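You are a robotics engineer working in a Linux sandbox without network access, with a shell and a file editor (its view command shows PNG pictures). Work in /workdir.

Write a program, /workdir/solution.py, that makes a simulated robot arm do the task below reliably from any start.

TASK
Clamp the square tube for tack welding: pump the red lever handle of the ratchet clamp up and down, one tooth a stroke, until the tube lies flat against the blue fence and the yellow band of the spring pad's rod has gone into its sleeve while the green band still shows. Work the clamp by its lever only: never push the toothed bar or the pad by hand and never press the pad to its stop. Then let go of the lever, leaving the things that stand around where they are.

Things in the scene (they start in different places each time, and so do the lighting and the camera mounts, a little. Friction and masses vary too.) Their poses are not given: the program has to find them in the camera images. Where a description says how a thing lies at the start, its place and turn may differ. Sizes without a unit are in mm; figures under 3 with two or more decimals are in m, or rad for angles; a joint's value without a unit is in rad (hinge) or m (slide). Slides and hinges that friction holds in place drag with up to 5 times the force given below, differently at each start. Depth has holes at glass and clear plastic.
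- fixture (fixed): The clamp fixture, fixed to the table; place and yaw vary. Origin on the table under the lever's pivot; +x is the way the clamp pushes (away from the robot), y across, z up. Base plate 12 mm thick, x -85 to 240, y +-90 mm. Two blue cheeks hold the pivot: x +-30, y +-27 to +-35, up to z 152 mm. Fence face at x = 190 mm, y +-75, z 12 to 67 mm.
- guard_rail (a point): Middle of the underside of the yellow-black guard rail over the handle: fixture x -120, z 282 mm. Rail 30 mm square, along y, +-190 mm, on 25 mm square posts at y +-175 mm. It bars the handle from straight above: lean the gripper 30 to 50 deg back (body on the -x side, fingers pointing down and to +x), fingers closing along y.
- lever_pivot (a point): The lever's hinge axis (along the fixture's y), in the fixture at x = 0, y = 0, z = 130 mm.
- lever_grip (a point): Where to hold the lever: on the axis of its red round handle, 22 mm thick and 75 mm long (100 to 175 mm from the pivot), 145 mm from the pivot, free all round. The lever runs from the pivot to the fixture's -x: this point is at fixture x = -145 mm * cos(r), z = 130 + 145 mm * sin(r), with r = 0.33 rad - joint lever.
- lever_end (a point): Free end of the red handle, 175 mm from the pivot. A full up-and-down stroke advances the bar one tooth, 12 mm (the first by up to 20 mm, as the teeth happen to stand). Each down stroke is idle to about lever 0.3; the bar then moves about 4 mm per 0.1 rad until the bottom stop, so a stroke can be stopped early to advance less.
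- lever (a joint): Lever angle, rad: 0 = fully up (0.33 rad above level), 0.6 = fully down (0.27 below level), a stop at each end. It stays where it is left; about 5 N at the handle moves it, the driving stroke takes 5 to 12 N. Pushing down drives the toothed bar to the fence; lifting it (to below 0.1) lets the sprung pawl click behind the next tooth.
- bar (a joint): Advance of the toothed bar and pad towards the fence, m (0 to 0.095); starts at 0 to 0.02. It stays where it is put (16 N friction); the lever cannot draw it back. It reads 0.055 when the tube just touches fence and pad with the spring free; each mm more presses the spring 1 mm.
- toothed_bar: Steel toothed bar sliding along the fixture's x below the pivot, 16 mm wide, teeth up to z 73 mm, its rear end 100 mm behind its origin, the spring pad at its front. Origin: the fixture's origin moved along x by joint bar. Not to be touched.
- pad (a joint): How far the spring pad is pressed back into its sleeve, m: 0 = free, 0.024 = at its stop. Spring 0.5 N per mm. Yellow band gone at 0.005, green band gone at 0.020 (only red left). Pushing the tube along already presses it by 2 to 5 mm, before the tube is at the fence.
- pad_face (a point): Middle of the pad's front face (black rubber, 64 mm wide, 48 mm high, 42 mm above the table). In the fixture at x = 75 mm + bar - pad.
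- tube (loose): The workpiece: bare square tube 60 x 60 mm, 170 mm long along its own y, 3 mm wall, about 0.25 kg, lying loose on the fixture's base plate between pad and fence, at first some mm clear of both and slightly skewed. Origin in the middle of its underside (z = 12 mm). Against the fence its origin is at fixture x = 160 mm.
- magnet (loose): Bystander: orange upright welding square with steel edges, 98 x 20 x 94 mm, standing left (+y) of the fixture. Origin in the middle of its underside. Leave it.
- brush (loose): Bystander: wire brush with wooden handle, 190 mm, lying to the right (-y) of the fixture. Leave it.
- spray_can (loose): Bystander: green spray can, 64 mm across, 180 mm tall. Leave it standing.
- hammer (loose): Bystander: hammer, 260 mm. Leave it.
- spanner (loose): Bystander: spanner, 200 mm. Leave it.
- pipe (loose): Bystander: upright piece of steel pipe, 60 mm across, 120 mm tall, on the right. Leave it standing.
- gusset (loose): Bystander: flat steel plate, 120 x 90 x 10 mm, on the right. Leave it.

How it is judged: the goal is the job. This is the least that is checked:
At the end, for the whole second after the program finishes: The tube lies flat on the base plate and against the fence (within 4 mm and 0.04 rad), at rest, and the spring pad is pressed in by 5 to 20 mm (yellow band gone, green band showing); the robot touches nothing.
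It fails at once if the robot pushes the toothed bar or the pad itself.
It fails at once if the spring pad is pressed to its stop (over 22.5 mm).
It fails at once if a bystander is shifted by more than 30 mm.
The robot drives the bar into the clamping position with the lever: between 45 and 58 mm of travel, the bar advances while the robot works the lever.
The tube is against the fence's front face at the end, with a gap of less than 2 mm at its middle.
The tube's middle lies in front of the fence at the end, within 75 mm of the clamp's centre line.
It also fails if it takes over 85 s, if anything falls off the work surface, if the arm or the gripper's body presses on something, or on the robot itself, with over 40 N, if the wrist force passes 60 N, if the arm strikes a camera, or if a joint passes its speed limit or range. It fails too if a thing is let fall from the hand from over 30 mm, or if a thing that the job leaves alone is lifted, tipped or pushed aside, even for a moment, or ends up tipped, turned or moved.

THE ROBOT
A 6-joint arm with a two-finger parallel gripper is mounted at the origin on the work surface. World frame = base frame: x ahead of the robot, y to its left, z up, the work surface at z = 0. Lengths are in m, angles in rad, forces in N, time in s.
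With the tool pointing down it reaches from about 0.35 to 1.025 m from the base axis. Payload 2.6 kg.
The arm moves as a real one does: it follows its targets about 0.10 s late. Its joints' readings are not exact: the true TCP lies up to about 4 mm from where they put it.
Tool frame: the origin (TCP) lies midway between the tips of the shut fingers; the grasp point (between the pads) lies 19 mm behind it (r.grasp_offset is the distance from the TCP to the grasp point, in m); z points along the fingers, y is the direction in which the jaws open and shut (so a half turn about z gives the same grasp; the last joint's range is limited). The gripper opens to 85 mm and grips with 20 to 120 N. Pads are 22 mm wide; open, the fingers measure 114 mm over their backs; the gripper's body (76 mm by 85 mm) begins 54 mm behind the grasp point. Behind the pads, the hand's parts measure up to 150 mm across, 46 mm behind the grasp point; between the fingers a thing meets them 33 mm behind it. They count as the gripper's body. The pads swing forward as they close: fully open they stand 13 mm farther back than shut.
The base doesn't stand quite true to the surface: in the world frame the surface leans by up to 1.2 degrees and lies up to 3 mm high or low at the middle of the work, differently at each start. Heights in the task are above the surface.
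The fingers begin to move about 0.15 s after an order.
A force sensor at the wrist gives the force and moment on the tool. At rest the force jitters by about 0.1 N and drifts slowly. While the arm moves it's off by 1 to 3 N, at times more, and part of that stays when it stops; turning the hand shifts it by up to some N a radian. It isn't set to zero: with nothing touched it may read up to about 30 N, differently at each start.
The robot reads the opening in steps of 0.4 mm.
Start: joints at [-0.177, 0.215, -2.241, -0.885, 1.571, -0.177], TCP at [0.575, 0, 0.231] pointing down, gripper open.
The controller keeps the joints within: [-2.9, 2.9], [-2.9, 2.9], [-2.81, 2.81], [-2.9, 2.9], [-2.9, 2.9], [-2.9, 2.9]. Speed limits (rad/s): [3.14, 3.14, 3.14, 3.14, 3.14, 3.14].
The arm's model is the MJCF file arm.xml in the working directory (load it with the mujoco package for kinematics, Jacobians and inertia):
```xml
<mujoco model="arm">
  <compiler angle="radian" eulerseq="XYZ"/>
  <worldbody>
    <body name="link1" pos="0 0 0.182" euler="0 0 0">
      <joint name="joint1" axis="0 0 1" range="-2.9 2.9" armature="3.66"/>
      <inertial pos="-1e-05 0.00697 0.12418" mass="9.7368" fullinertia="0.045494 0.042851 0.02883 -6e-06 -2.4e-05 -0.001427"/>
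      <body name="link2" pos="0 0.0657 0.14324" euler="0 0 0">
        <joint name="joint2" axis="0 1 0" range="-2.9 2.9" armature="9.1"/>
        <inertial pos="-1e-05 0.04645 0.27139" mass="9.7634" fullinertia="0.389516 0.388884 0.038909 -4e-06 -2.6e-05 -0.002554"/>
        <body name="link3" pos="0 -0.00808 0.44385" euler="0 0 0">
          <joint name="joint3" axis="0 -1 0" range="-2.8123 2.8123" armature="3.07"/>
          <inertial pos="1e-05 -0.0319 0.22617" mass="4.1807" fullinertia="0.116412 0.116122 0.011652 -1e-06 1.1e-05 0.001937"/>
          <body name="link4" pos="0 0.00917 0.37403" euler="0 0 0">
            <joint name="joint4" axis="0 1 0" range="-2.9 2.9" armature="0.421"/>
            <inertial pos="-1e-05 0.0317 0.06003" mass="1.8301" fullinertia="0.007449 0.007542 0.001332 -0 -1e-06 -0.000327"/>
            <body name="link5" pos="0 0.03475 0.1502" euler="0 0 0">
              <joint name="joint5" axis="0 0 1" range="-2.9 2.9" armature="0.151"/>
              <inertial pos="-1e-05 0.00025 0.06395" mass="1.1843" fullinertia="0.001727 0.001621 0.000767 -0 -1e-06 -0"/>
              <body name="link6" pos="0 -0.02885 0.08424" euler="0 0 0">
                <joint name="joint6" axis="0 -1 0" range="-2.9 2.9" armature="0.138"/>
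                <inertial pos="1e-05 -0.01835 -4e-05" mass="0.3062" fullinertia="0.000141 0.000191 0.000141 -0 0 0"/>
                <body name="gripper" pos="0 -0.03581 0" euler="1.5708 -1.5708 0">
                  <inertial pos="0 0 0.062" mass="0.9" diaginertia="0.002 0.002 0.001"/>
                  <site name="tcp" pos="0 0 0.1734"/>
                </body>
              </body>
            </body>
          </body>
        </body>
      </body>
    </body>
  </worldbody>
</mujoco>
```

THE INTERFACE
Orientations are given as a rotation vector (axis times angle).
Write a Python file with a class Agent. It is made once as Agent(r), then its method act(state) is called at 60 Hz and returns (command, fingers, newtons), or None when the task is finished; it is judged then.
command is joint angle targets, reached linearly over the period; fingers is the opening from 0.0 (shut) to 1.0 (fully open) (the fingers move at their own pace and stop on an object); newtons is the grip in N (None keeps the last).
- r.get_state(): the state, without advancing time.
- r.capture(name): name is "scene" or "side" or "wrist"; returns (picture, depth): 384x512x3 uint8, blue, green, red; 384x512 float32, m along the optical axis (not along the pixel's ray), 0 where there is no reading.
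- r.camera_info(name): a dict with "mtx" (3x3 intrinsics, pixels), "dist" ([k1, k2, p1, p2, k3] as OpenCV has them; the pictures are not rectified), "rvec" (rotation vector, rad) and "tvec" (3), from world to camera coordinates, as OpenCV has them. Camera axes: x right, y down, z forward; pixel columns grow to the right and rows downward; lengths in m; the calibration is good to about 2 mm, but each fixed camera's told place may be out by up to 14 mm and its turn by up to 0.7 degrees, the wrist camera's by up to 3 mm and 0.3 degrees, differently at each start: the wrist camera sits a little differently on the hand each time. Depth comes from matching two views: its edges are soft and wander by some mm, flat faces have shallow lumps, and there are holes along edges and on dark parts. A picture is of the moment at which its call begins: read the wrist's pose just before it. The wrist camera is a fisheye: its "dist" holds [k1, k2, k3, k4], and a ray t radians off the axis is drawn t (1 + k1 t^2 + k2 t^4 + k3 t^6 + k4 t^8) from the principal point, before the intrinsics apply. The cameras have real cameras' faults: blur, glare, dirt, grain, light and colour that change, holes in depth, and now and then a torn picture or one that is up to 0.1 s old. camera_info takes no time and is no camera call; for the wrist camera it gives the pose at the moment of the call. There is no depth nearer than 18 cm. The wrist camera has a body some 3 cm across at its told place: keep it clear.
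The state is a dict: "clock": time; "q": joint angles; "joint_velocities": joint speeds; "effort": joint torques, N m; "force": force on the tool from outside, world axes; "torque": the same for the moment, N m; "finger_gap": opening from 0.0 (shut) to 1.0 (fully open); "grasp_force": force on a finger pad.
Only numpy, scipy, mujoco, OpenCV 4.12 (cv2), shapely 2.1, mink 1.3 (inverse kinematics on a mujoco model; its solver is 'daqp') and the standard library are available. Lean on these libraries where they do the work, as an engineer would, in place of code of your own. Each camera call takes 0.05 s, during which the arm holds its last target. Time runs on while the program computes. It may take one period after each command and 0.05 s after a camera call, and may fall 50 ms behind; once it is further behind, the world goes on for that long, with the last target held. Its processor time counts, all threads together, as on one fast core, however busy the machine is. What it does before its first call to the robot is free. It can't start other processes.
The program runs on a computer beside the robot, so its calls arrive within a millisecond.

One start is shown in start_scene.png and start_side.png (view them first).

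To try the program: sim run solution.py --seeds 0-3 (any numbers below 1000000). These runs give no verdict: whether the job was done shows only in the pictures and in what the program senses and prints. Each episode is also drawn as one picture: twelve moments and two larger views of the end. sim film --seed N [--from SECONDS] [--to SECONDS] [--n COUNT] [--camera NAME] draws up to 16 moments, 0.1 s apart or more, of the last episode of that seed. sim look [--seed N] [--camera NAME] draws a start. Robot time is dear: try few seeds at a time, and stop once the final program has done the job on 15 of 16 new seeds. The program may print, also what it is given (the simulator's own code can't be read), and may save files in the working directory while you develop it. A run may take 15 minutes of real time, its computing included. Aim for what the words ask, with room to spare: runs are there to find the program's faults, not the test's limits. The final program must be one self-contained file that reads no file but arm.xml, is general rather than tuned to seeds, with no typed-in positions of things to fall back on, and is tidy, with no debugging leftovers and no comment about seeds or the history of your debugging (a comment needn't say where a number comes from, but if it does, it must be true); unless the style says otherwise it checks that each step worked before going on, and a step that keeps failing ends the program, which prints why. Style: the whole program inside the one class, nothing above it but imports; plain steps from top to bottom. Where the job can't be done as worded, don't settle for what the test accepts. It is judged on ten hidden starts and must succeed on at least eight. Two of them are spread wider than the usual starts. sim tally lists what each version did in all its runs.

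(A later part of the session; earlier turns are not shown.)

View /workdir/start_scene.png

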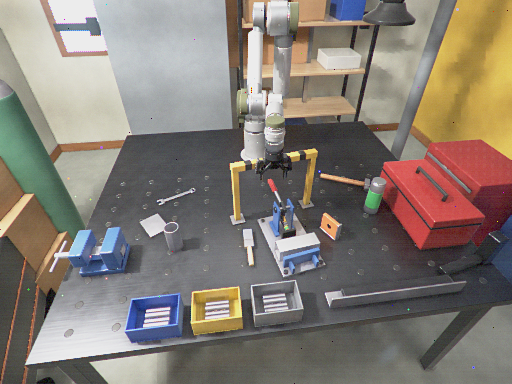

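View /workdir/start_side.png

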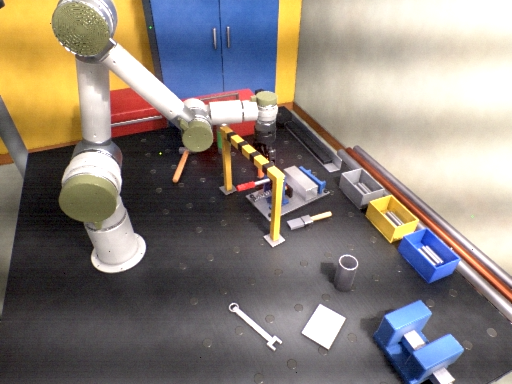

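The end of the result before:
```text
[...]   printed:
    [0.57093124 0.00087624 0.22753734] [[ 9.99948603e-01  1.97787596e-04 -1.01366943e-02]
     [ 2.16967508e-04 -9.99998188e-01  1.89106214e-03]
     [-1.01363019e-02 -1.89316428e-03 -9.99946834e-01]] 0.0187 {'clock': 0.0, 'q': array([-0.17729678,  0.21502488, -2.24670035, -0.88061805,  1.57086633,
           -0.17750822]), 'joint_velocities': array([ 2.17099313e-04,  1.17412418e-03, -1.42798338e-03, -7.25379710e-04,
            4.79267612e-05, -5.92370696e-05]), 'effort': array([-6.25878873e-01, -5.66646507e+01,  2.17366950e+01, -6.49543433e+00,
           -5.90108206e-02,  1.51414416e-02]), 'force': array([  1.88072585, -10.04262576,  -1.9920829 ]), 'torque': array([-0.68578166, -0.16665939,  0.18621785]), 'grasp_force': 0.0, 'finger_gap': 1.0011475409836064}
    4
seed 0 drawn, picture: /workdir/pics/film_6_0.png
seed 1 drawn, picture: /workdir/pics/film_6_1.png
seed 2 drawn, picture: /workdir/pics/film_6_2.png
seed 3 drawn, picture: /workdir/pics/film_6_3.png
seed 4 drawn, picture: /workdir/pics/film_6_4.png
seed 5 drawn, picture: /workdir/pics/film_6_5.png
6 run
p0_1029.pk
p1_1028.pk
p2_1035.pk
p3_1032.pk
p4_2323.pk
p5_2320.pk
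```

```bash
cd /workdir; cat > v.py <<'E'
import pickle,glob,cv2,numpy as np
np.set_printoptions(precision=4,suppress=True)
fs=sorted(glob.glob('data/p*.pk')); rows=[]
for f in fs:
    L=pickle.load(open(f,'rb'))
    rows.append(np.hstack([L[2][3],L[5][3],cv2.applyColorMap(np.uint8(np.clip(L[5][4]/.6,0,1)*255),cv2.COLORMAP_TURBO)]))
    if f==fs[0]:
        for l in L:
            R=cv2.Rodrigues(np.array(l[2]['rvec']))[0]; print(l[0],l[2],-R.T@l[2]['tvec'],R.T,l[1]['q'],sep='\n')
cv2.imwrite('a.png',np.vstack(rows[:3]));cv2.imwrite('b.png',np.vstack(rows[3:]))
E
python v.py
```

View /workdir/a.png

View /workdir/b.png

```text
scene
{'mtx': array([[293.08 ,   0.   , 257.484],
       [  0.   , 293.168, 186.324],
       [  0.   ,   0.   ,   1.   ]]), 'dist': array([-0.0326,  0.0369, -0.0002, -0.0002, -0.0128]), 'rvec': array([ 1.7826,  1.5055, -0.7345]), 'tvec': array([-0.0506, -0.1999,  1.8082])}
[ 1.5412 -0.2233  0.9417]
[[ 0.171   0.6005 -0.7812]
 [ 0.9852 -0.0981  0.1402]
 [ 0.0075 -0.7936 -0.6084]]
[-0.1774  0.215  -2.2468 -0.8806  1.5708 -0.1775]
side
{'mtx': array([[347.904,   0.   , 258.196],
       [  0.   , 347.456, 191.476],
       [  0.   ,   0.   ,   1.   ]]), 'dist': array([-0.0541,  0.0611, -0.001 , -0.0001, -0.0206]), 'rvec': array([ 2.2281, -0.5166,  0.1855]), 'tvec': array([-0.5123,  0.2592,  1.2368])}
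[ 0.1721 -0.9296  0.9826]
[[ 0.9049 -0.3028  0.2991]
 [-0.4239 -0.5781  0.6972]
 [-0.0382 -0.7577 -0.6515]]
[-0.1775  0.215  -2.2468 -0.8806  1.5708 -0.1775]
wrist
{'mtx': array([[335.44,   0.  , 255.5 ],
       [  0.  , 335.2 , 191.5 ],
       [  0.  ,   0.  ,   1.  ]]), 'dist': array([-0.012,  0.   ,  0.   ,  0.   ]), 'rvec': array([-2.0457,  2.0448,  0.3382]), 'tvec': array([0.0085, 0.4994, 0.5585])}
[0.6521 0.0081 0.3689]
[[ 0.0002 -0.9472 -0.3207]
 [-1.     -0.0006  0.0012]
 [-0.0014  0.3207 -0.9472]]
[-0.1775  0.215  -2.2468 -0.8806  1.5708 -0.1775]
scene
{'mtx': array([[293.08 ,   0.   , 257.484],
       [  0.   , 293.168, 186.324],
       [  0.   ,   0.   ,   1.   ]]), 'dist': array([-0.0326,  0.0369, -0.0002, -0.0002, -0.0128]), 'rvec': array([ 1.7826,  1.5055, -0.7345]), 'tvec': array([-0.0506, -0.1999,  1.8082])}
[ 1.5412 -0.2233  0.9417]
[[ 0.171   0.6005 -0.7812]
 [ 0.9852 -0.0981  0.1402]
 [ 0.0075 -0.7936 -0.6084]]
[-0.1775 -0.0489 -1.9767 -0.3462  1.5708 -0.1775]
side
{'mtx': array([[347.904,   0.   , 258.196],
       [  0.   , 347.456, 191.476],
       [  0.   ,   0.   ,   1.   ]]), 'dist': array([-0.0541,  0.0611, -0.001 , -0.0001, -0.0206]), 'rvec': array([ 2.2281, -0.5166,  0.1855]), 'tvec': array([-0.5123,  0.2592,  1.2368])}
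[ 0.1721 -0.9296  0.9826]
[[ 0.9049 -0.3028  0.2991]
 [-0.4239 -0.5781  0.6972]
 [-0.0382 -0.7577 -0.6515]]
[-0.1774 -0.0489 -1.9762 -0.3461  1.5708 -0.1775]
wrist
{'mtx': array([[335.44,   0.  , 255.5 ],
       [  0.  , 335.2 , 191.5 ],
       [  0.  ,   0.  ,   1.  ]]), 'dist': array([-0.012,  0.   ,  0.   ,  0.   ]), 'rvec': array([-2.046 ,  2.0451,  0.3375]), 'tvec': array([0.0088, 0.4443, 0.7194])}
[0.6513 0.0083 0.5393]
[[ 0.0002 -0.9474 -0.3201]
 [-1.     -0.0006  0.0011]
 [-0.0012  0.3201 -0.9474]]
[-0.1775 -0.0489 -1.9756 -0.3462  1.5708 -0.1775]
```

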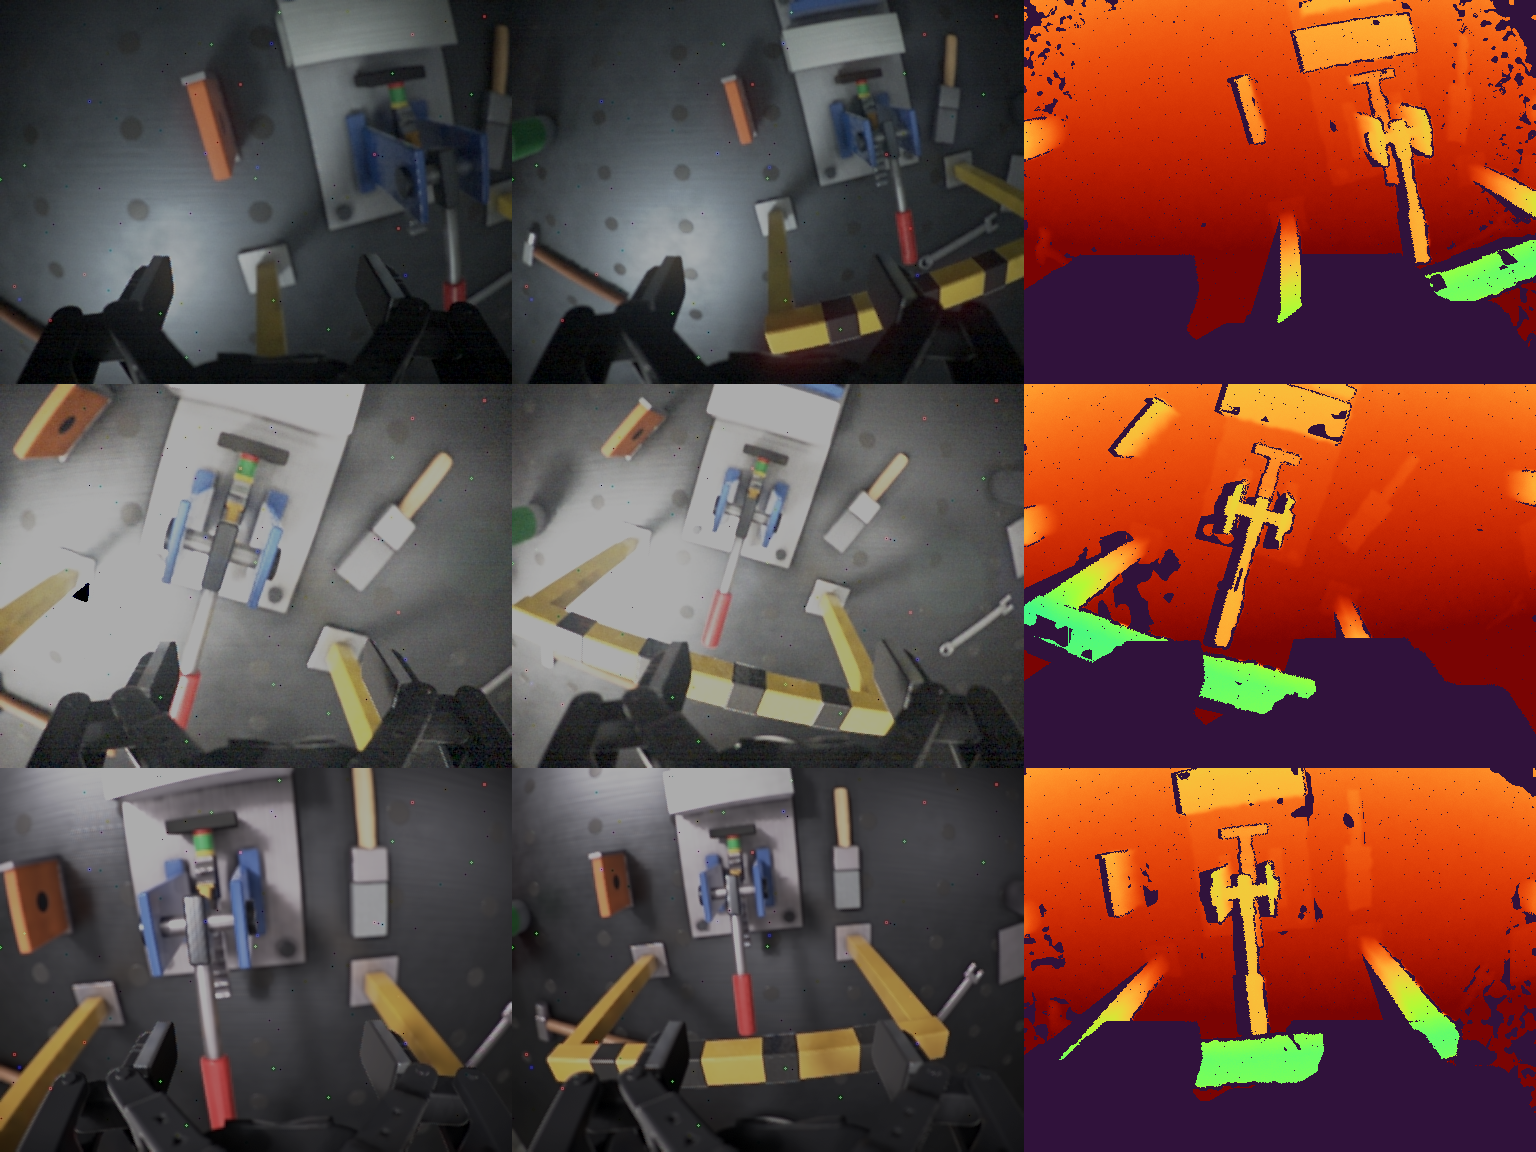

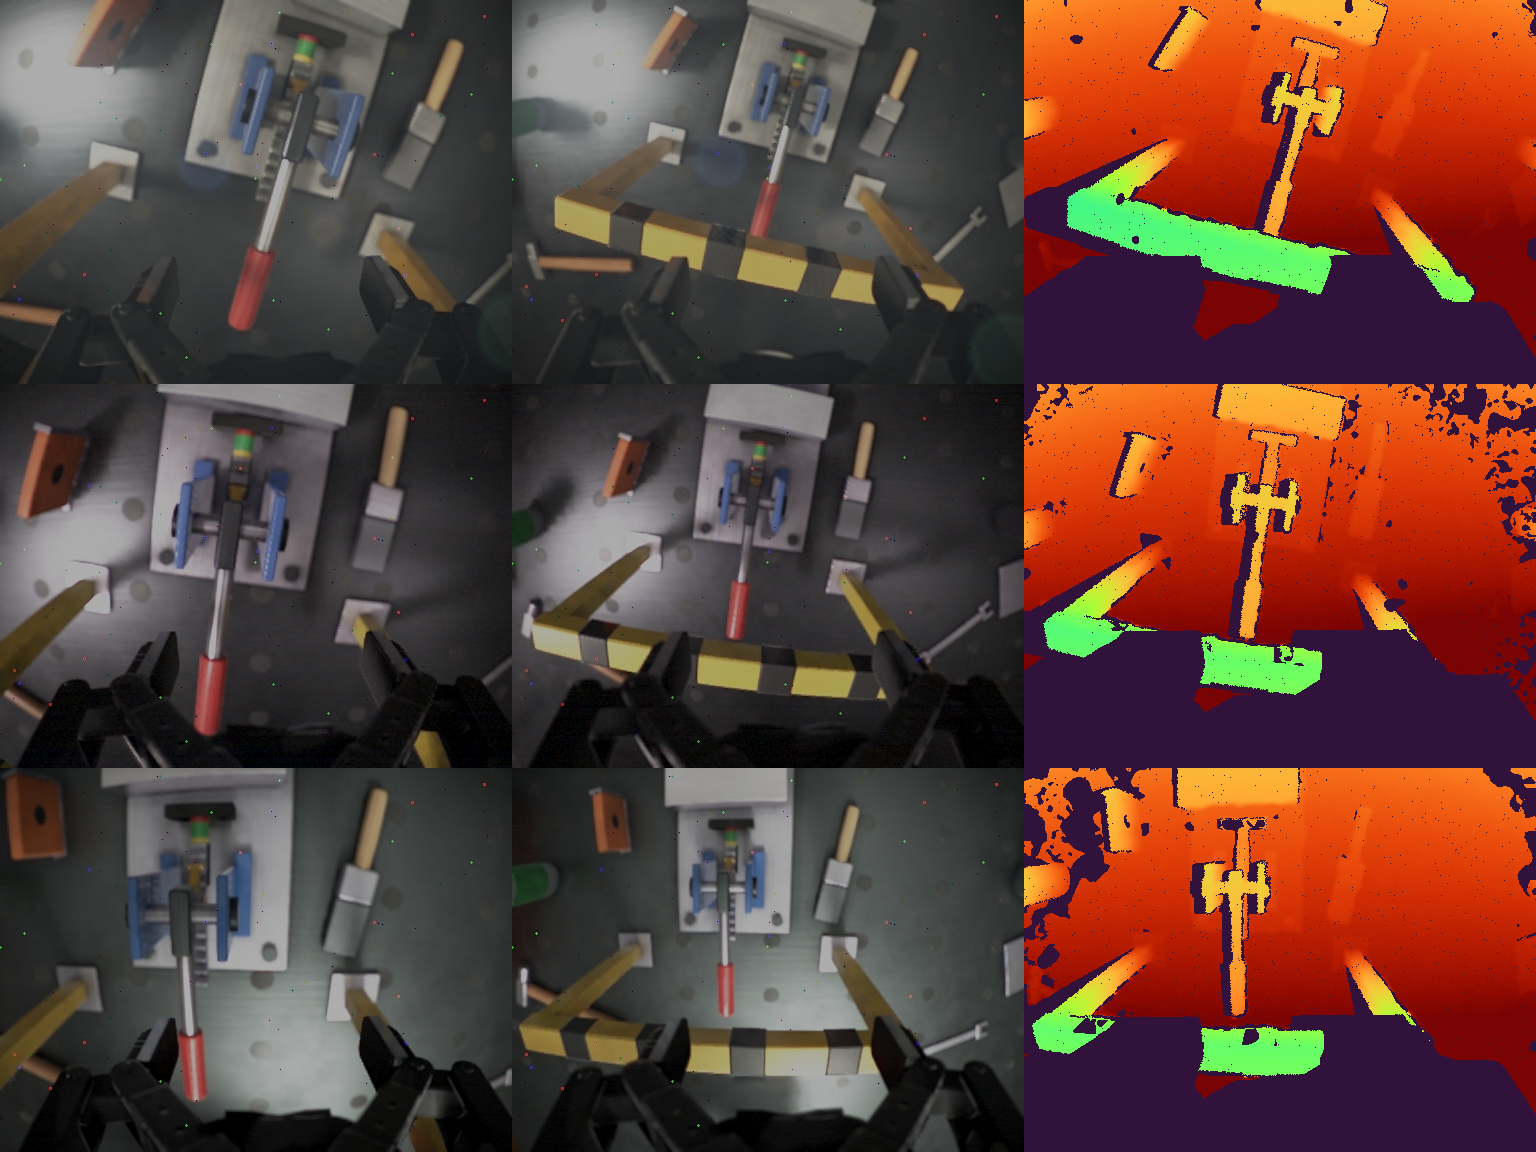

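```bash
cd /workdir; cat > lib.py <<'E'
import pickle,glob,cv2,numpy as np,mujoco
np.set_printoptions(precision=4,suppress=True,linewidth=160)
def cloud(l):
    n,st,i,im,d=l
    uv=np.stack(np.meshgrid(np.arange(512.),np.arange(384.)),-1).reshape(-1,1,2)
    K=np.array(i['mtx']);D=np.array(i['dist'])
    xy=(cv2.fisheye.undistortPoints(uv,K,D) if n=='wrist' else cv2.undistortPoints(uv,K,D)).reshape(384,512,2)
    P=np.dstack([xy*d[...,None],d]); R=cv2.Rodrigues(np.array(i['rvec']))[0]
    return (P-i['tvec'])@R, d>0
def top(P,C,x0,x1,y0,y1,s,ax=(0,1,2),sg=1):
    a,b,c=ax
    H=int((x1-x0)/s);W=int((y1-y0)/s); o=np.argsort(sg*P[:,c]);P=P[o];C=C[o]
    r=((x1-P[:,a])/s).astype(int);k=((y1-P[:,b])/s).astype(int);ok=(r>=0)&(r<H)&(k>=0)&(k<W)
    im=np.zeros((H,W,3),np.uint8);im[r[ok],k[ok]]=C[ok];return im
E
cat > v2.py <<'E'
from lib import *
rows=[]
for f in sorted(glob.glob('data/p*.pk')):
    L=pickle.load(open(f,'rb')); ims=[]
    for k in (5,3,4):
        P,ok=cloud(L[k]); C=L[k][3]
        h=cv2.cvtColor(C,cv2.COLOR_BGR2HSV)
        red=ok&((h[...,0]<6)|(h[...,0]>172))&(h[...,1]>110)&(P[...,2]>.06)&(P[...,2]<.22)&(abs(P[...,1])<.25)&(P[...,0]<.7)&(P[...,0]>.3)
        blue=ok&(abs(h[...,0]-108.)<12)&(h[...,1]>80)&(P[...,2]>.12)&(P[...,2]<.17)&(abs(P[...,1])<.25)&(P[...,0]<.8)&(P[...,0]>.3)
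        print(f,k,red.sum(),np.median(P[red],0),blue.sum(),np.mean(P[blue],0))
        ok&=P[...,2]<.33
        Z=cv2.applyColorMap(np.uint8(np.clip(P[...,2]/.2+.1,0,1)*255),cv2.COLORMAP_TURBO)
        ims.append(top(P[ok],Z[ok],.2,.95,-.35,.35,.003))
    rows.append(np.vstack(ims))
cv2.imwrite('a.png',np.hstack(rows))
# arm
m=mujoco.MjModel.from_xml_path('arm.xml');d=mujoco.MjData(m)
Ps=[];Cs=[]
for f in sorted(glob.glob('data/p*.pk')):
    L=pickle.load(open(f,'rb'))
    for k in (3,4):
        P,ok=cloud(L[k]); ok&=(P[...,2]>.02)&(abs(P[...,1])<.25)&(P[...,0]>-.2)&(P[...,0]<.75);Ps.append(P[ok]);Cs.append(L[k][3][ok])
P=np.vstack(Ps);C=np.vstack(Cs)
d.qpos[:]=L[3][1]['q'];mujoco.mj_kinematics(m,d);R1=d.xmat[1].reshape(3,3);P=P@R1;X=d.xpos@R1;print(X)
s=.002
a=top(P,C,0,.9,-.2,.75,s,(2,0,1),-1);b=top(P,C,-.2,.3,-.2,.75,s,(1,0,2))
for x in X:
    cv2.circle(a,(int((.75-x[0])/s),int((.9-x[2])/s)),2,(0,0,255),-1);cv2.circle(b,(int((.75-x[0])/s),int((.3-x[1])/s)),2,(0,0,255),-1)
cv2.imwrite('b.png',cv2.resize(np.vstack([a,b]),None,fx=2,fy=2,interpolation=0))
E
python v2.py
```

View /workdir/a.png

View /workdir/b.png

```text
data/p0_1029.pk 5 735 [ 0.4643 -0.1747  0.1639] 1023 [ 0.5913 -0.1459  0.1437]
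data/p0_1029.pk 3 9 [ 0.4534 -0.1886  0.1475] 21 [ 0.6047 -0.159   0.1344]
data/p0_1029.pk 4 66 [ 0.4649 -0.1861  0.1432] 3 [ 0.5576 -0.1599  0.1514]
data/p1_1028.pk 5 117 [0.461  0.068  0.1647] 192 [0.5869 0.0187 0.1564]
data/p1_1028.pk 3 14 [0.4487 0.0733 0.1704] 15 [0.5955 0.0524 0.1517]
data/p1_1028.pk 4 14 [0.4405 0.0787 0.1472] 136 [0.5801 0.0258 0.1352]
data/p2_1035.pk 5 967 [0.4717 0.0371 0.1745] 639 [0.6019 0.0493 0.1521]
data/p2_1035.pk 3 27 [0.4683 0.0326 0.1471] 13 [0.6085 0.0327 0.1321]
data/p2_1035.pk 4 44 [0.4648 0.0492 0.1444] 0 [nan nan nan]
data/p3_1032.pk 5 744 [0.4973 0.0119 0.151 ] 219 [ 0.6305 -0.0196  0.1513]
data/p3_1032.pk 3 18 [0.439  0.0348 0.126 ] 9 [ 0.6181 -0.0118  0.1267]
data/p3_1032.pk 4 46 [0.5062 0.0368 0.1347] 141 [ 0.6354 -0.0226  0.1392]
data/p4_2323.pk 5 755 [0.4858 0.0444 0.1568] 631 [0.6107 0.0266 0.1517]
data/p4_2323.pk 3 14 [0.4771 0.0325 0.153 ] 25 [0.6    0.0087 0.1369]
data/p4_2323.pk 4 61 [0.4669 0.0513 0.1481] 152 [0.5908 0.0157 0.1409]
data/p5_2320.pk 5 497 [0.4778 0.0648 0.1353] 630 [0.6087 0.0618 0.152 ]
data/p5_2320.pk 3 8 [0.4381 0.0739 0.1209] 11 [0.5945 0.0471 0.1414]
data/p5_2320.pk 4 48 [0.4707 0.0721 0.1152] 17 [0.5879 0.0392 0.1332]
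[[ 0.      0.      0.    ]
 [ 0.      0.      0.182 ]
 [-0.      0.0657  0.3252]
 [-0.0217  0.0576  0.7686]
 [ 0.3288  0.0668  0.6378]
 [ 0.479   0.1015  0.6362]
 [ 0.5629  0.1015  0.6065]
 [ 0.5625  0.1015  0.5707]]
numpy/_core/fromnumeric.py:3860: RuntimeWarning: Mean of empty slice.
  return _methods._mean(a, axis=axis, dtype=dtype,
numpy/_core/_methods.py:136: RuntimeWarning: invalid value encountered in divide
  ret = um.true_divide(
```

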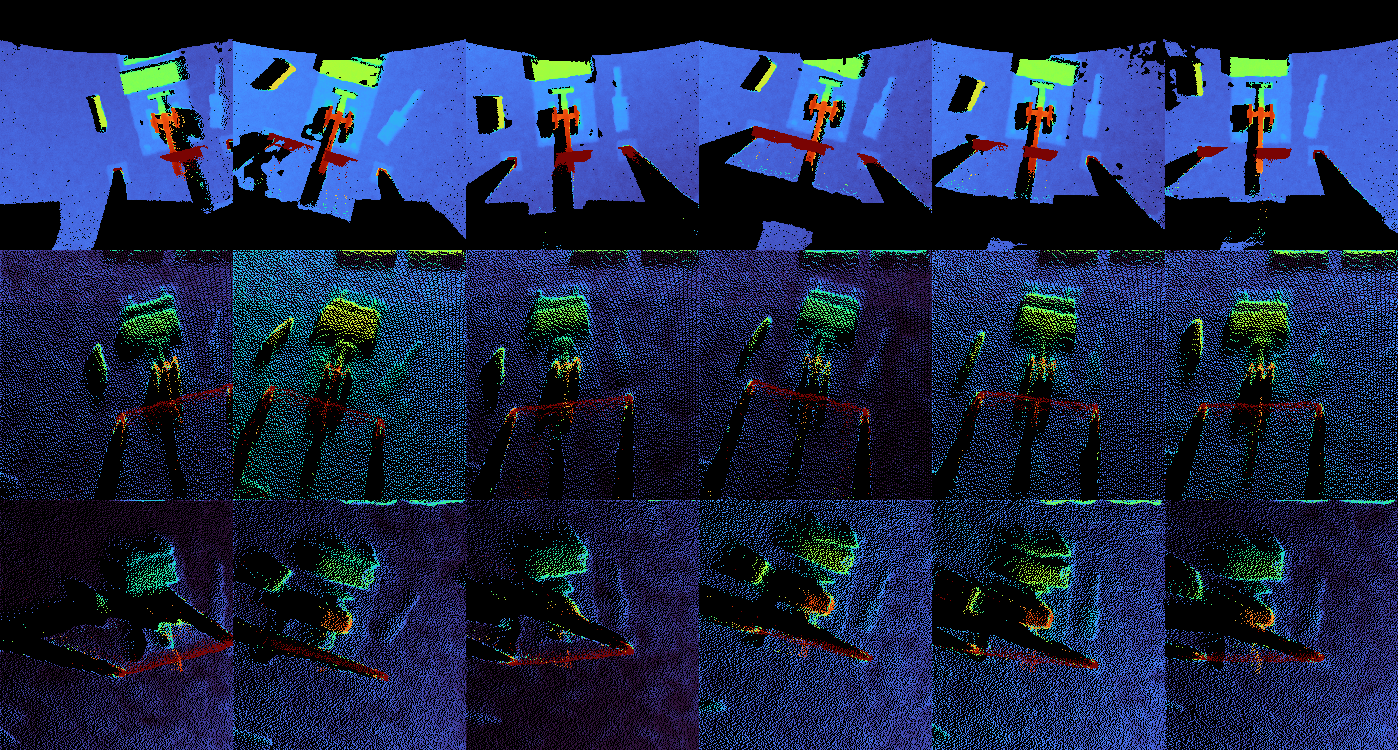

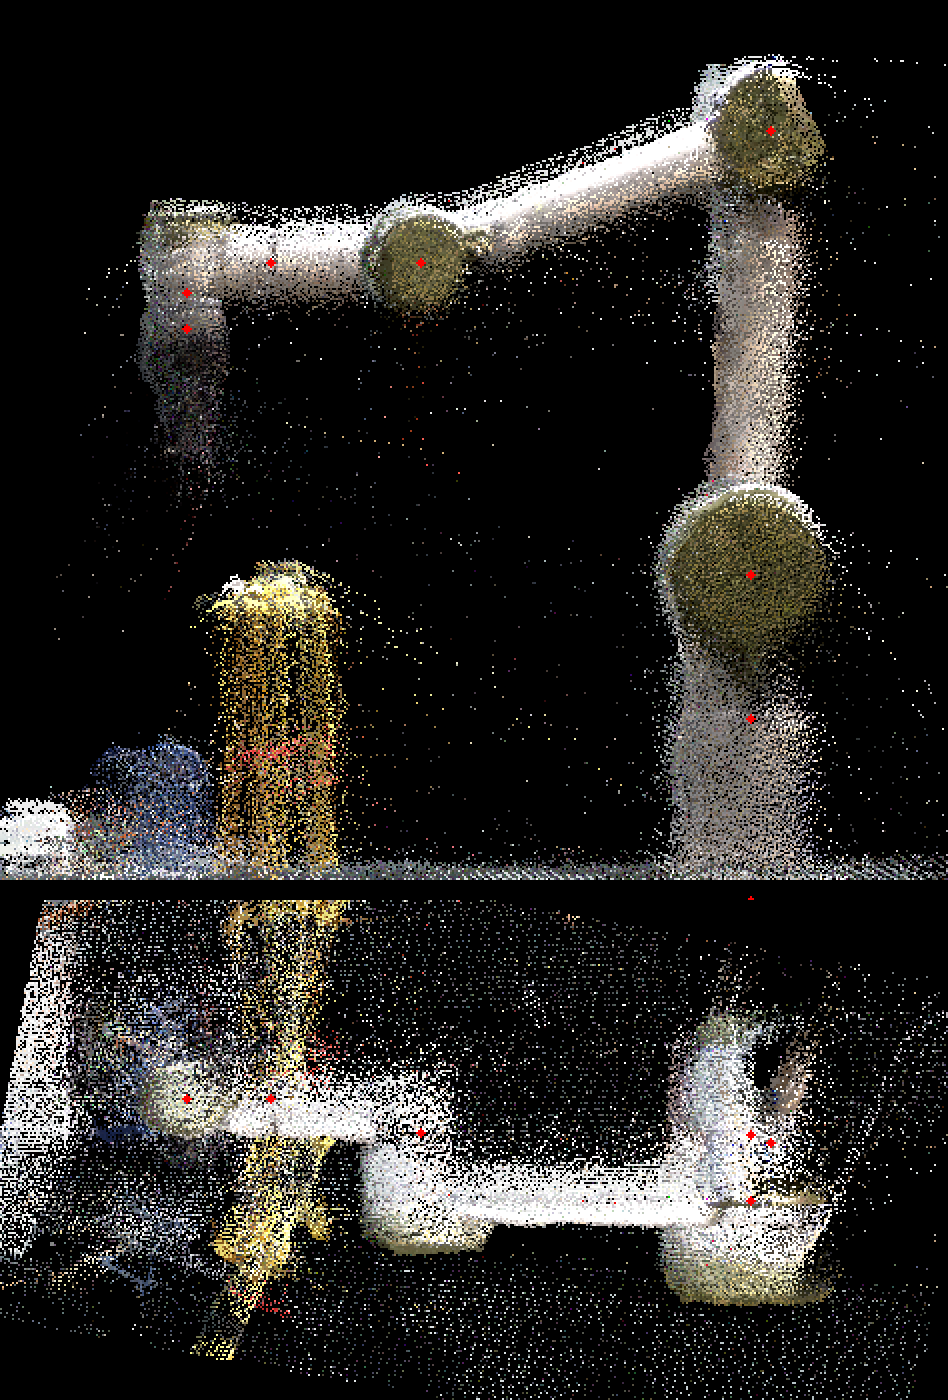

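```bash
cd /workdir; cat > clear.py <<'E'
import numpy as np,mujoco,itertools
from scipy.spatial.transform import Rotation as Rot
np.set_printoptions(precision=3,suppress=True,linewidth=160)
x=open('arm.xml').read()
def add(j,g):
    global x
    i=x.index('/>',x.index(j))+2; x=x[:i]+g+x[i:]
cy=lambda n,a,r,t='cylinder':f'<geom name="{n}" type="{t}" fromto="{a}" size="{r}"/>'
bx=lambda n,p,s:f'<geom name="{n}" type="box" pos="{p}" size="{s}"/>'
add('"joint1"',cy('sh','0 -.1 .143 0 .19 .143',.078)+cy('neck','0 0 0 0 0 .14',.068))
add('"joint2"',cy('upper','0 .065 0 0 .065 .444',.048)+cy('elb','0 -.13 .444 0 .12 .444',.058))
add('"joint3"',cy('fore','0 -.053 0 0 -.053 .374',.037))
add('"joint4"',cy('j4','0 -.12 0 0 .08 0',.047)+cy('l4','0 .035 0 0 .035 .2',.04))
add('"joint5"',cy('j6','0 .062 .084 0 -.065 .084',.044))
add('name="gripper"','')
x=x.replace('<site',bx('body','0 0 .05','.04 .043 .05')+bx('knuck','0 0 .11','.02 .075 .02')+bx('f1','0 .05 .145','.011 .007 .02')+bx('f2','0 -.05 .145','.011 .007 .02')+'<geom name="cam" type="sphere" pos=".08 -.007 .031" size=".022"/><site')
x=x.replace('</worldbody>',cy('base','0 0 0 0 0 .18',.072)+bx('table','0 0 -.05','2 2 .05')+'<body mocap="true">'+bx('rail','-.12 0 .297','.015 .19 .015')+bx('p1','-.12 .175 .14','.0125 .0125 .14')+bx('p2','-.12 -.175 .14','.0125 .0125 .14')+bx('fix','0 0 .076','.03 .035 .076')+'</body></worldbody>')
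m=mujoco.MjModel.from_xml_string(x);d=mujoco.MjData(m)
pairs=[(a,b) for a in 'fore j4 l4 j6 body knuck f1 f2 cam'.split() for b in 'base table rail p1 p2 fix sh neck upper'.split() if (a,b)!=('fore','upper')]+[(a,'fore') for a in 'j6 body knuck f1 f2 cam'.split()]+[('cam','l4'),('cam','j4')]
pid=[(m.geom(a).id,m.geom(b).id) for a,b in pairs]
def fk(q):
    d.qpos[:]=q;mujoco.mj_kinematics(m,d);mujoco.mj_comPos(m,d);return d.site_xpos[0].copy(),d.site_xmat[0].reshape(3,3).copy()
def ik(p,R,q):
    q=np.array(q,float);J=np.zeros((6,6))
    for i in range(100):
        a,B=fk(q);e=np.r_[p-a,Rot.from_matrix(R@B.T).as_rotvec()]
        if np.linalg.norm(e)<1e-5:return q
        mujoco.mj_jacSite(m,d,J[:3],J[3:],0);s=np.linalg.solve(J.T@J+1e-5*np.eye(6),J.T@e);q+=s/max(1,np.abs(s).max()/.2)
    return q*np.nan
def clr(q):
    if np.isnan(q).any():return (-1,'ik')
    if abs(q).max()>2.85 or abs(q[2])>2.76:return (-1,'range',q)
    fk(q);D=[mujoco.mj_geomDistance(m,d,a,b,.2,None) for a,b in pid];i=np.argmin(D);return round(D[i],3),pairs[i]
def setfix(x,y,yaw):
    d.mocap_pos[0]=x,y,0;d.mocap_quat[0]=np.cos(yaw/2),0,0,np.sin(yaw/2);return np.array([x,y,0]),Rot.from_euler('z',yaw).as_matrix()
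def tool(L,flip):
    z=np.array([np.sin(L),0,-np.cos(L)]);y=np.array([0,1. if flip else -1,0]);return np.c_[np.cross(y,z),y,z]
def grip(F,lev,L,flip,back=0,rad=.15):
    r=.33-lev;R=tool(L,flip);p=np.array([-rad*np.cos(r),0,.13+rad*np.sin(r)])+R[:,2]*(.0187-back);return F[0]+F[1]@p,F[1]@R
QA=[-.18,.6,-2.5,-2.2,1.57,-.18];QB=[-.2,0,-2.1,1.9,-1.57,0]
if __name__=='__main__':
  for name,flip,Ls in [('A 48-35',0,(48,35)),('A40',0,(40,40)),('B 50',1,(50,50)),('B40',1,(40,40)),('B 35-69',1,(35,69)),('B 38-72',1,(38,72))]:
    res=[]
    for f in itertools.product((.56,.6,.66),(-.2,0,.2),(-.45,0,.45)):
        F=setfix(*f);q=QB if flip else QA;w=[]
        for t in np.linspace(0,1,5):
            q=ik(*grip(F,.6*t,np.radians(Ls[0]+t*(Ls[1]-Ls[0])),flip),q);w.append((clr(q),t,f,q))
        res.append(min(w,key=lambda a:a[0][0]))
    res.sort(key=lambda a:a[0][0]);print(name);[print('  ',res[i]) for i in (0,1,2,6,13)]
E
python clear.py
```

```text
A 48-35
   ((-1, 'range', array([-0.585,  1.549, -2.652, -3.464,  1.671, -0.091])), np.float64(0.0), (0.56, -0.2, -0.45), array([-0.585,  1.549, -2.652, -3.464,  1.671, -0.091]))
   ((-1, 'range', array([-0.984,  1.464, -2.777, -3.221,  2.238, -0.788])), np.float64(0.0), (0.56, -0.2, 0), array([-0.984,  1.464, -2.777, -3.221,  2.238, -0.788]))
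   ((-1, 'range', array([ 0.106,  1.477, -2.664, -3.326,  1.167,  0.394])), np.float64(0.0), (0.56, 0, -0.45), array([ 0.106,  1.477, -2.664, -3.326,  1.167,  0.394]))
   ((-1, 'range', array([-0.122,  1.58 , -2.703, -3.463,  1.985, -0.407])), np.float64(0.0), (0.56, 0.2, 0.45), array([-0.122,  1.58 , -2.703, -3.463,  1.985, -0.407]))
   ((-1, 'range', array([-0.106,  1.405, -2.632, -3.222,  1.974, -0.394])), np.float64(0.0), (0.6, 0.2, 0.45), array([-0.106,  1.405, -2.632, -3.222,  1.974, -0.394]))
A40
   ((-1, 'range', array([-0.575,  1.43 , -2.747, -3.3  ,  1.651, -0.096])), np.float64(0.0), (0.56, -0.2, -0.45), array([-0.575,  1.43 , -2.747, -3.3  ,  1.651, -0.096]))
   ((-1, 'range', array([-0.927,  1.278, -2.831, -3.005,  2.111, -0.796])), np.float64(0.0), (0.56, -0.2, 0), array([-0.927,  1.278, -2.831, -3.005,  2.111, -0.796]))
   ((-1, 'range', array([ 0.07 ,  1.363, -2.759, -3.181,  1.246,  0.413])), np.float64(0.0), (0.56, 0, -0.45), array([ 0.07 ,  1.363, -2.759, -3.181,  1.246,  0.413]))
   ((-1, 'range', array([-0.081,  1.445, -2.791, -3.291,  1.903, -0.423])), np.float64(0.0), (0.56, 0.2, 0.45), array([-0.081,  1.445, -2.791, -3.291,  1.903, -0.423]))
   ((-1, 'range', array([-0.072,  1.249, -2.706, -3.013,  1.897, -0.415])), np.float64(0.0), (0.6, 0.2, 0.45), array([-0.072,  1.249, -2.706, -3.013,  1.897, -0.415]))
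B 50
   ((-0.015, ('j4', 'rail')), np.float64(1.0), (0.56, 0.2, -0.45), array([ 0.644,  0.919, -1.388,  1.905, -0.822,  0.894]))
   ((-0.007, ('j4', 'rail')), np.float64(1.0), (0.6, 0.2, -0.45), array([ 0.591,  0.946, -1.298,  1.927, -0.849,  0.832]))
   ((0.0, ('f2', 'p2')), np.float64(0.0), (0.56, -0.2, -0.45), array([-0.588,  0.323, -1.971,  1.55 , -1.676, -0.089]))
   ((0.0, ('body', 'rail')), np.float64(1.0), (0.56, 0, 0), array([-0.423,  0.45 , -2.155,  1.281, -1.891, -0.282]))
   ((0.0, ('f1', 'table')), np.float64(0.0), (0.6, 0, -0.45), array([ 0.102,  0.479, -1.763,  1.678, -1.158,  0.377]))
B40
   ((-0.009, ('j4', 'rail')), np.float64(1.0), (0.56, 0.2, -0.45), array([ 0.589,  0.94 , -1.318,  2.052, -0.984,  0.915]))
   ((-0.003, ('j4', 'rail')), np.float64(1.0), (0.6, 0.2, -0.45), array([ 0.541,  0.98 , -1.207,  2.094, -1.003,  0.863]))
   ((-0.003, ('j4', 'rail')), np.float64(1.0), (0.66, 0, 0.45), array([-0.542,  0.887, -1.416,  1.98 , -2.139, -0.865]))
   ((0.0, ('body', 'rail')), np.float64(1.0), (0.56, -0.2, 0.45), array([-1.05 ,  1.094, -1.235,  2.325, -2.267, -1.479]))
   ((0.0, ('body', 'rail')), np.float64(0.0), (0.6, -0.2, 0.45), array([-0.969,  0.996, -1.109,  2.481, -2.259, -1.373]))
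B 35-69
   ((-0.008, ('j4', 'rail')), np.float64(1.0), (0.56, 0.2, -0.45), array([ 0.723,  0.856, -1.565,  1.501, -0.534,  0.706]))
   ((-0.006, ('j4', 'rail')), np.float64(1.0), (0.6, 0.2, -0.45), array([ 0.663,  0.859, -1.516,  1.482, -0.578,  0.629]))
   ((0.0, ('body', 'rail')), np.float64(0.0), (0.56, -0.2, -0.45), array([-0.569,  0.487, -1.731,  1.887, -1.639, -0.098]))
   ((0.0, ('f1', 'table')), np.float64(0.0), (0.56, 0, 0), array([-0.355,  0.429, -1.845,  1.857, -1.771, -0.295]))
   ((0.0, ('f1', 'table')), np.float64(0.0), (0.6, 0, -0.45), array([ 0.041,  0.605, -1.558,  1.996, -1.297,  0.413]))
B 38-72
   ((-0.003, ('j4', 'rail')), np.float64(0.75), (0.56, 0.2, -0.45), array([ 0.714,  0.852, -1.494,  1.695, -0.606,  0.803]))
   ((0.0, ('body', 'rail')), np.float64(0.0), (0.56, -0.2, -0.45), array([-0.573,  0.452, -1.779,  1.822, -1.646, -0.097]))
   ((0.0, ('f2', 'table')), np.float64(0.0), (0.56, -0.2, 0), array([-0.912,  0.608, -1.649,  2.009, -2.079, -0.795]))
   ((0.0, ('f2', 'table')), np.float64(0.0), (0.56, 0, 0.45), array([-0.68 ,  0.643, -1.678,  2.07 , -2.161, -1.031]))
   ((0.0, ('body', 'table')), np.float64(0.0), (0.6, 0, 0), array([-0.32 ,  0.468, -1.766,  1.84 , -1.766, -0.255]))
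```

```bash
cd /workdir; sed -i "s/D=\[mujoco.mj_geomDistance(m,d,a,b,.2,None) for a,b in pid\]/D=[mujoco.mj_geomDistance(m,d,a,b,.2,None) or .2 for a,b in pid]/" clear.py
cat > c2.py <<'E'
from clear import *
def g2(F,lev,L0,roll,k=1):
    r=.33-lev;R=Rot.from_euler('y',r).as_matrix()@Rot.from_euler('x',roll).as_matrix()@tool(L0+.33-(1-k)*lev,1);p=np.array([-.15*np.cos(r),0,.13+.15*np.sin(r)])+R[:,2]*.0187;return F[0]+F[1]@p,F[1]@R
for L0,roll in [(35,0),(40,0),(45,0),(38,.2),(38,-.2),(38,.4),(38,-.4)]:
  print(L0,roll)
  for y in (-.2,-.1,0,.1,.15,.2):
    o=[]
    for yaw in (-.45,-.3,0,.3,.45):
        F=setfix(.58,y,yaw);q=QB;w=[]
        for t in np.linspace(0,.6,7):
            q=ik(*g2(F,t,np.radians(L0),roll),q);w.append(clr(q)+(t,))
        b=min(w,key=lambda a:a[0]);o.append(f'{b[0]*1e3:4.0f} {b[1][0]:>4}-{b[1][1]:5} {b[-1]:.1f}')
    print(f'  {y:5}',' | '.join(o))
E
python c2.py
```

```text
35 0
   -0.2   25 body-rail  0.0 |   25 body-rail  0.0 |   25 body-rail  0.0 |   25 body-rail  0.0 |   25 body-rail  0.0
   -0.1   37  cam-table 0.6 |   25 body-rail  0.0 |   25 body-rail  0.0 |   25 body-rail  0.0 |   37  cam-table 0.6
      0   25 body-rail  0.0 |   25 body-rail  0.0 |   25 body-rail  0.0 |   25 body-rail  0.0 |   25 body-rail  0.0
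    0.1   12   j4-rail  0.6 |   25 body-rail  0.0 |   37  cam-table 0.6 |   25 body-rail  0.0 |   25 body-rail  0.0
   0.15    0   j4-rail  0.6 |   22   j4-rail  0.6 |   37  cam-table 0.6 |   25 body-rail  0.0 |   25 body-rail  0.0
    0.2   -6   j4-rail  0.6 |   12   j4-rail  0.6 |   25 body-rail  0.0 |   25 body-rail  0.0 |   37  cam-table 0.6
40 0
   -0.2   24  cam-table 0.6 |   24  cam-table 0.6 |   24  cam-table 0.6 | -1000    r-a     0.6 | -1000    r-a     0.6
   -0.1   24  cam-table 0.6 |   24  cam-table 0.6 |   24  cam-table 0.6 |   24  cam-table 0.6 | -1000    r-a     0.6
      0   24  cam-table 0.6 |   24  cam-table 0.6 |   24  cam-table 0.6 |   24  cam-table 0.6 |   24  cam-table 0.6
    0.1   23   j4-rail  0.6 |   24  cam-table 0.6 |   24  cam-table 0.6 |   24  cam-table 0.6 |   24  cam-table 0.6
   0.15   12   j4-rail  0.5 |   24  cam-table 0.6 |   24  cam-table 0.6 |   24  cam-table 0.6 |   24  cam-table 0.6
    0.2    1   j4-rail  0.5 |   23   j4-rail  0.6 |   24  cam-table 0.6 |   24  cam-table 0.6 |   24  cam-table 0.6
45 0
   -0.2   12  cam-table 0.6 |   12  cam-table 0.6 |   12  cam-table 0.6 | -1000    r-a     0.6 | -1000    r-a     0.5
   -0.1   12  cam-table 0.6 |   12  cam-table 0.6 |   12  cam-table 0.6 | -1000    r-a     0.6 | -1000    r-a     0.5
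      0   12  cam-table 0.6 |   12  cam-table 0.6 |   12  cam-table 0.6 |   12  cam-table 0.6 | -1000    r-a     0.6
    0.1   12  cam-table 0.6 |   12  cam-table 0.6 |   12  cam-table 0.6 |   12  cam-table 0.6 |   12  cam-table 0.6
   0.15   12  cam-table 0.6 |   12  cam-table 0.6 |   12  cam-table 0.6 |   12  cam-table 0.6 |   12  cam-table 0.6
    0.2   12   j4-rail  0.4 |   12  cam-table 0.6 |   12  cam-table 0.6 |   12  cam-table 0.6 |   12  cam-table 0.6
38 0.2
   -0.2   23 body-rail  0.0 |   23 body-rail  0.0 |   23 body-rail  0.0 |   23 body-rail  0.0 |    1   j4-table 0.6
   -0.1   23 body-rail  0.0 |   28  cam-table 0.6 |   23 body-rail  0.0 |   23 body-rail  0.0 |   23 body-rail  0.0
      0   23 body-rail  0.0 |   23 body-rail  0.0 |   23 body-rail  0.0 |   23 body-rail  0.0 |   23 body-rail  0.0
    0.1   23 body-rail  0.0 |   23 body-rail  0.0 |   28  cam-table 0.6 |   23 body-rail  0.0 |   23 body-rail  0.0
   0.15   22   j4-rail  0.6 |   23 body-rail  0.0 |   23 body-rail  0.0 |   23 body-rail  0.0 |   23 body-rail  0.0
    0.2   17   j4-rail  0.6 |   23 body-rail  0.0 |   23 body-rail  0.0 |   23 body-rail  0.0 |   23 body-rail  0.0
38 -0.2
   -0.2   23 body-rail  0.0 |   23 body-rail  0.0 |   23 body-rail  0.0 |   23 body-rail  0.0 |   23 body-rail  0.0
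   -0.1   23 body-rail  0.0 |   23 body-rail  0.0 |   23 body-rail  0.0 |   23 body-rail  0.0 |   23 body-rail  0.0
      0   23 body-rail  0.0 |   23 body-rail  0.0 |   23 body-rail  0.0 |   23 body-rail  0.0 |   23 body-rail  0.0
    0.1    2   j4-rail  0.6 |   27   j4-rail  0.6 |   23 body-rail  0.0 |   23 body-rail  0.0 |   23 body-rail  0.0
   0.15  -14   j4-rail  0.5 |   14   j4-rail  0.6 |   23 body-rail  0.0 |   23 body-rail  0.0 |   31  cam-table 0.6
    0.2  -23   j4-rail  0.4 |    2   j4-rail  0.6 |   23 body-rail  0.0 |   23 body-rail  0.0 |   23 body-rail  0.0
38 0.4
   -0.2   20 body-rail  0.0 |   20 body-rail  0.0 |   20 body-rail  0.0 | -1000    r-a     0.6 | -1000    r-a     0.6
   -0.1   20 body-rail  0.0 |   20 body-rail  0.0 |   27  cam-table 0.6 | -1000    r-a     0.6 |  -16   j4-table 0.6
      0   20 body-rail  0.0 |   20 body-rail  0.0 |   20 body-rail  0.0 |   20 body-rail  0.0 | -1000    r-a     0.6
    0.1   20 body-rail  0.0 |   20 body-rail  0.0 |   20 body-rail  0.0 |   20 body-rail  0.0 |   20 body-rail  0.0
   0.15   20 body-rail  0.0 |   20 body-rail  0.0 |   20 body-rail  0.0 |   27  cam-table 0.6 |   20 body-rail  0.0
    0.2   27  cam-table 0.6 |   20 body-rail  0.0 |   20 body-rail  0.0 |   20 body-rail  0.0 |   20 body-rail  0.0
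38 -0.4
   -0.2   20 body-rail  0.0 |   20 body-rail  0.0 |   20 body-rail  0.0 |   20 body-rail  0.0 |   28 knuck-rail  0.0
   -0.1   20 body-rail  0.0 |   20 body-rail  0.0 |   20 body-rail  0.0 |   20 body-rail  0.0 |   20 body-rail  0.0
      0   18   j4-rail  0.6 |   20 body-rail  0.0 |   20 body-rail  0.0 |   20 body-rail  0.0 |   20 body-rail  0.0
    0.1  -20   j4-rail  0.5 |   14   j4-rail  0.6 |   20 body-rail  0.0 |   20 body-rail  0.0 |   28 knuck-rail  0.0
   0.15  -37   j4-rail  0.4 |   -1   j4-rail  0.6 |   20 body-rail  0.0 |   20 body-rail  0.0 |   28 knuck-rail  0.0
    0.2  -36   j4-rail  0.3 |  -19   j4-rail  0.5 |   20 body-rail  0.0 |   28 knuck-rail  0.0 |   20 body-rail  0.0
```

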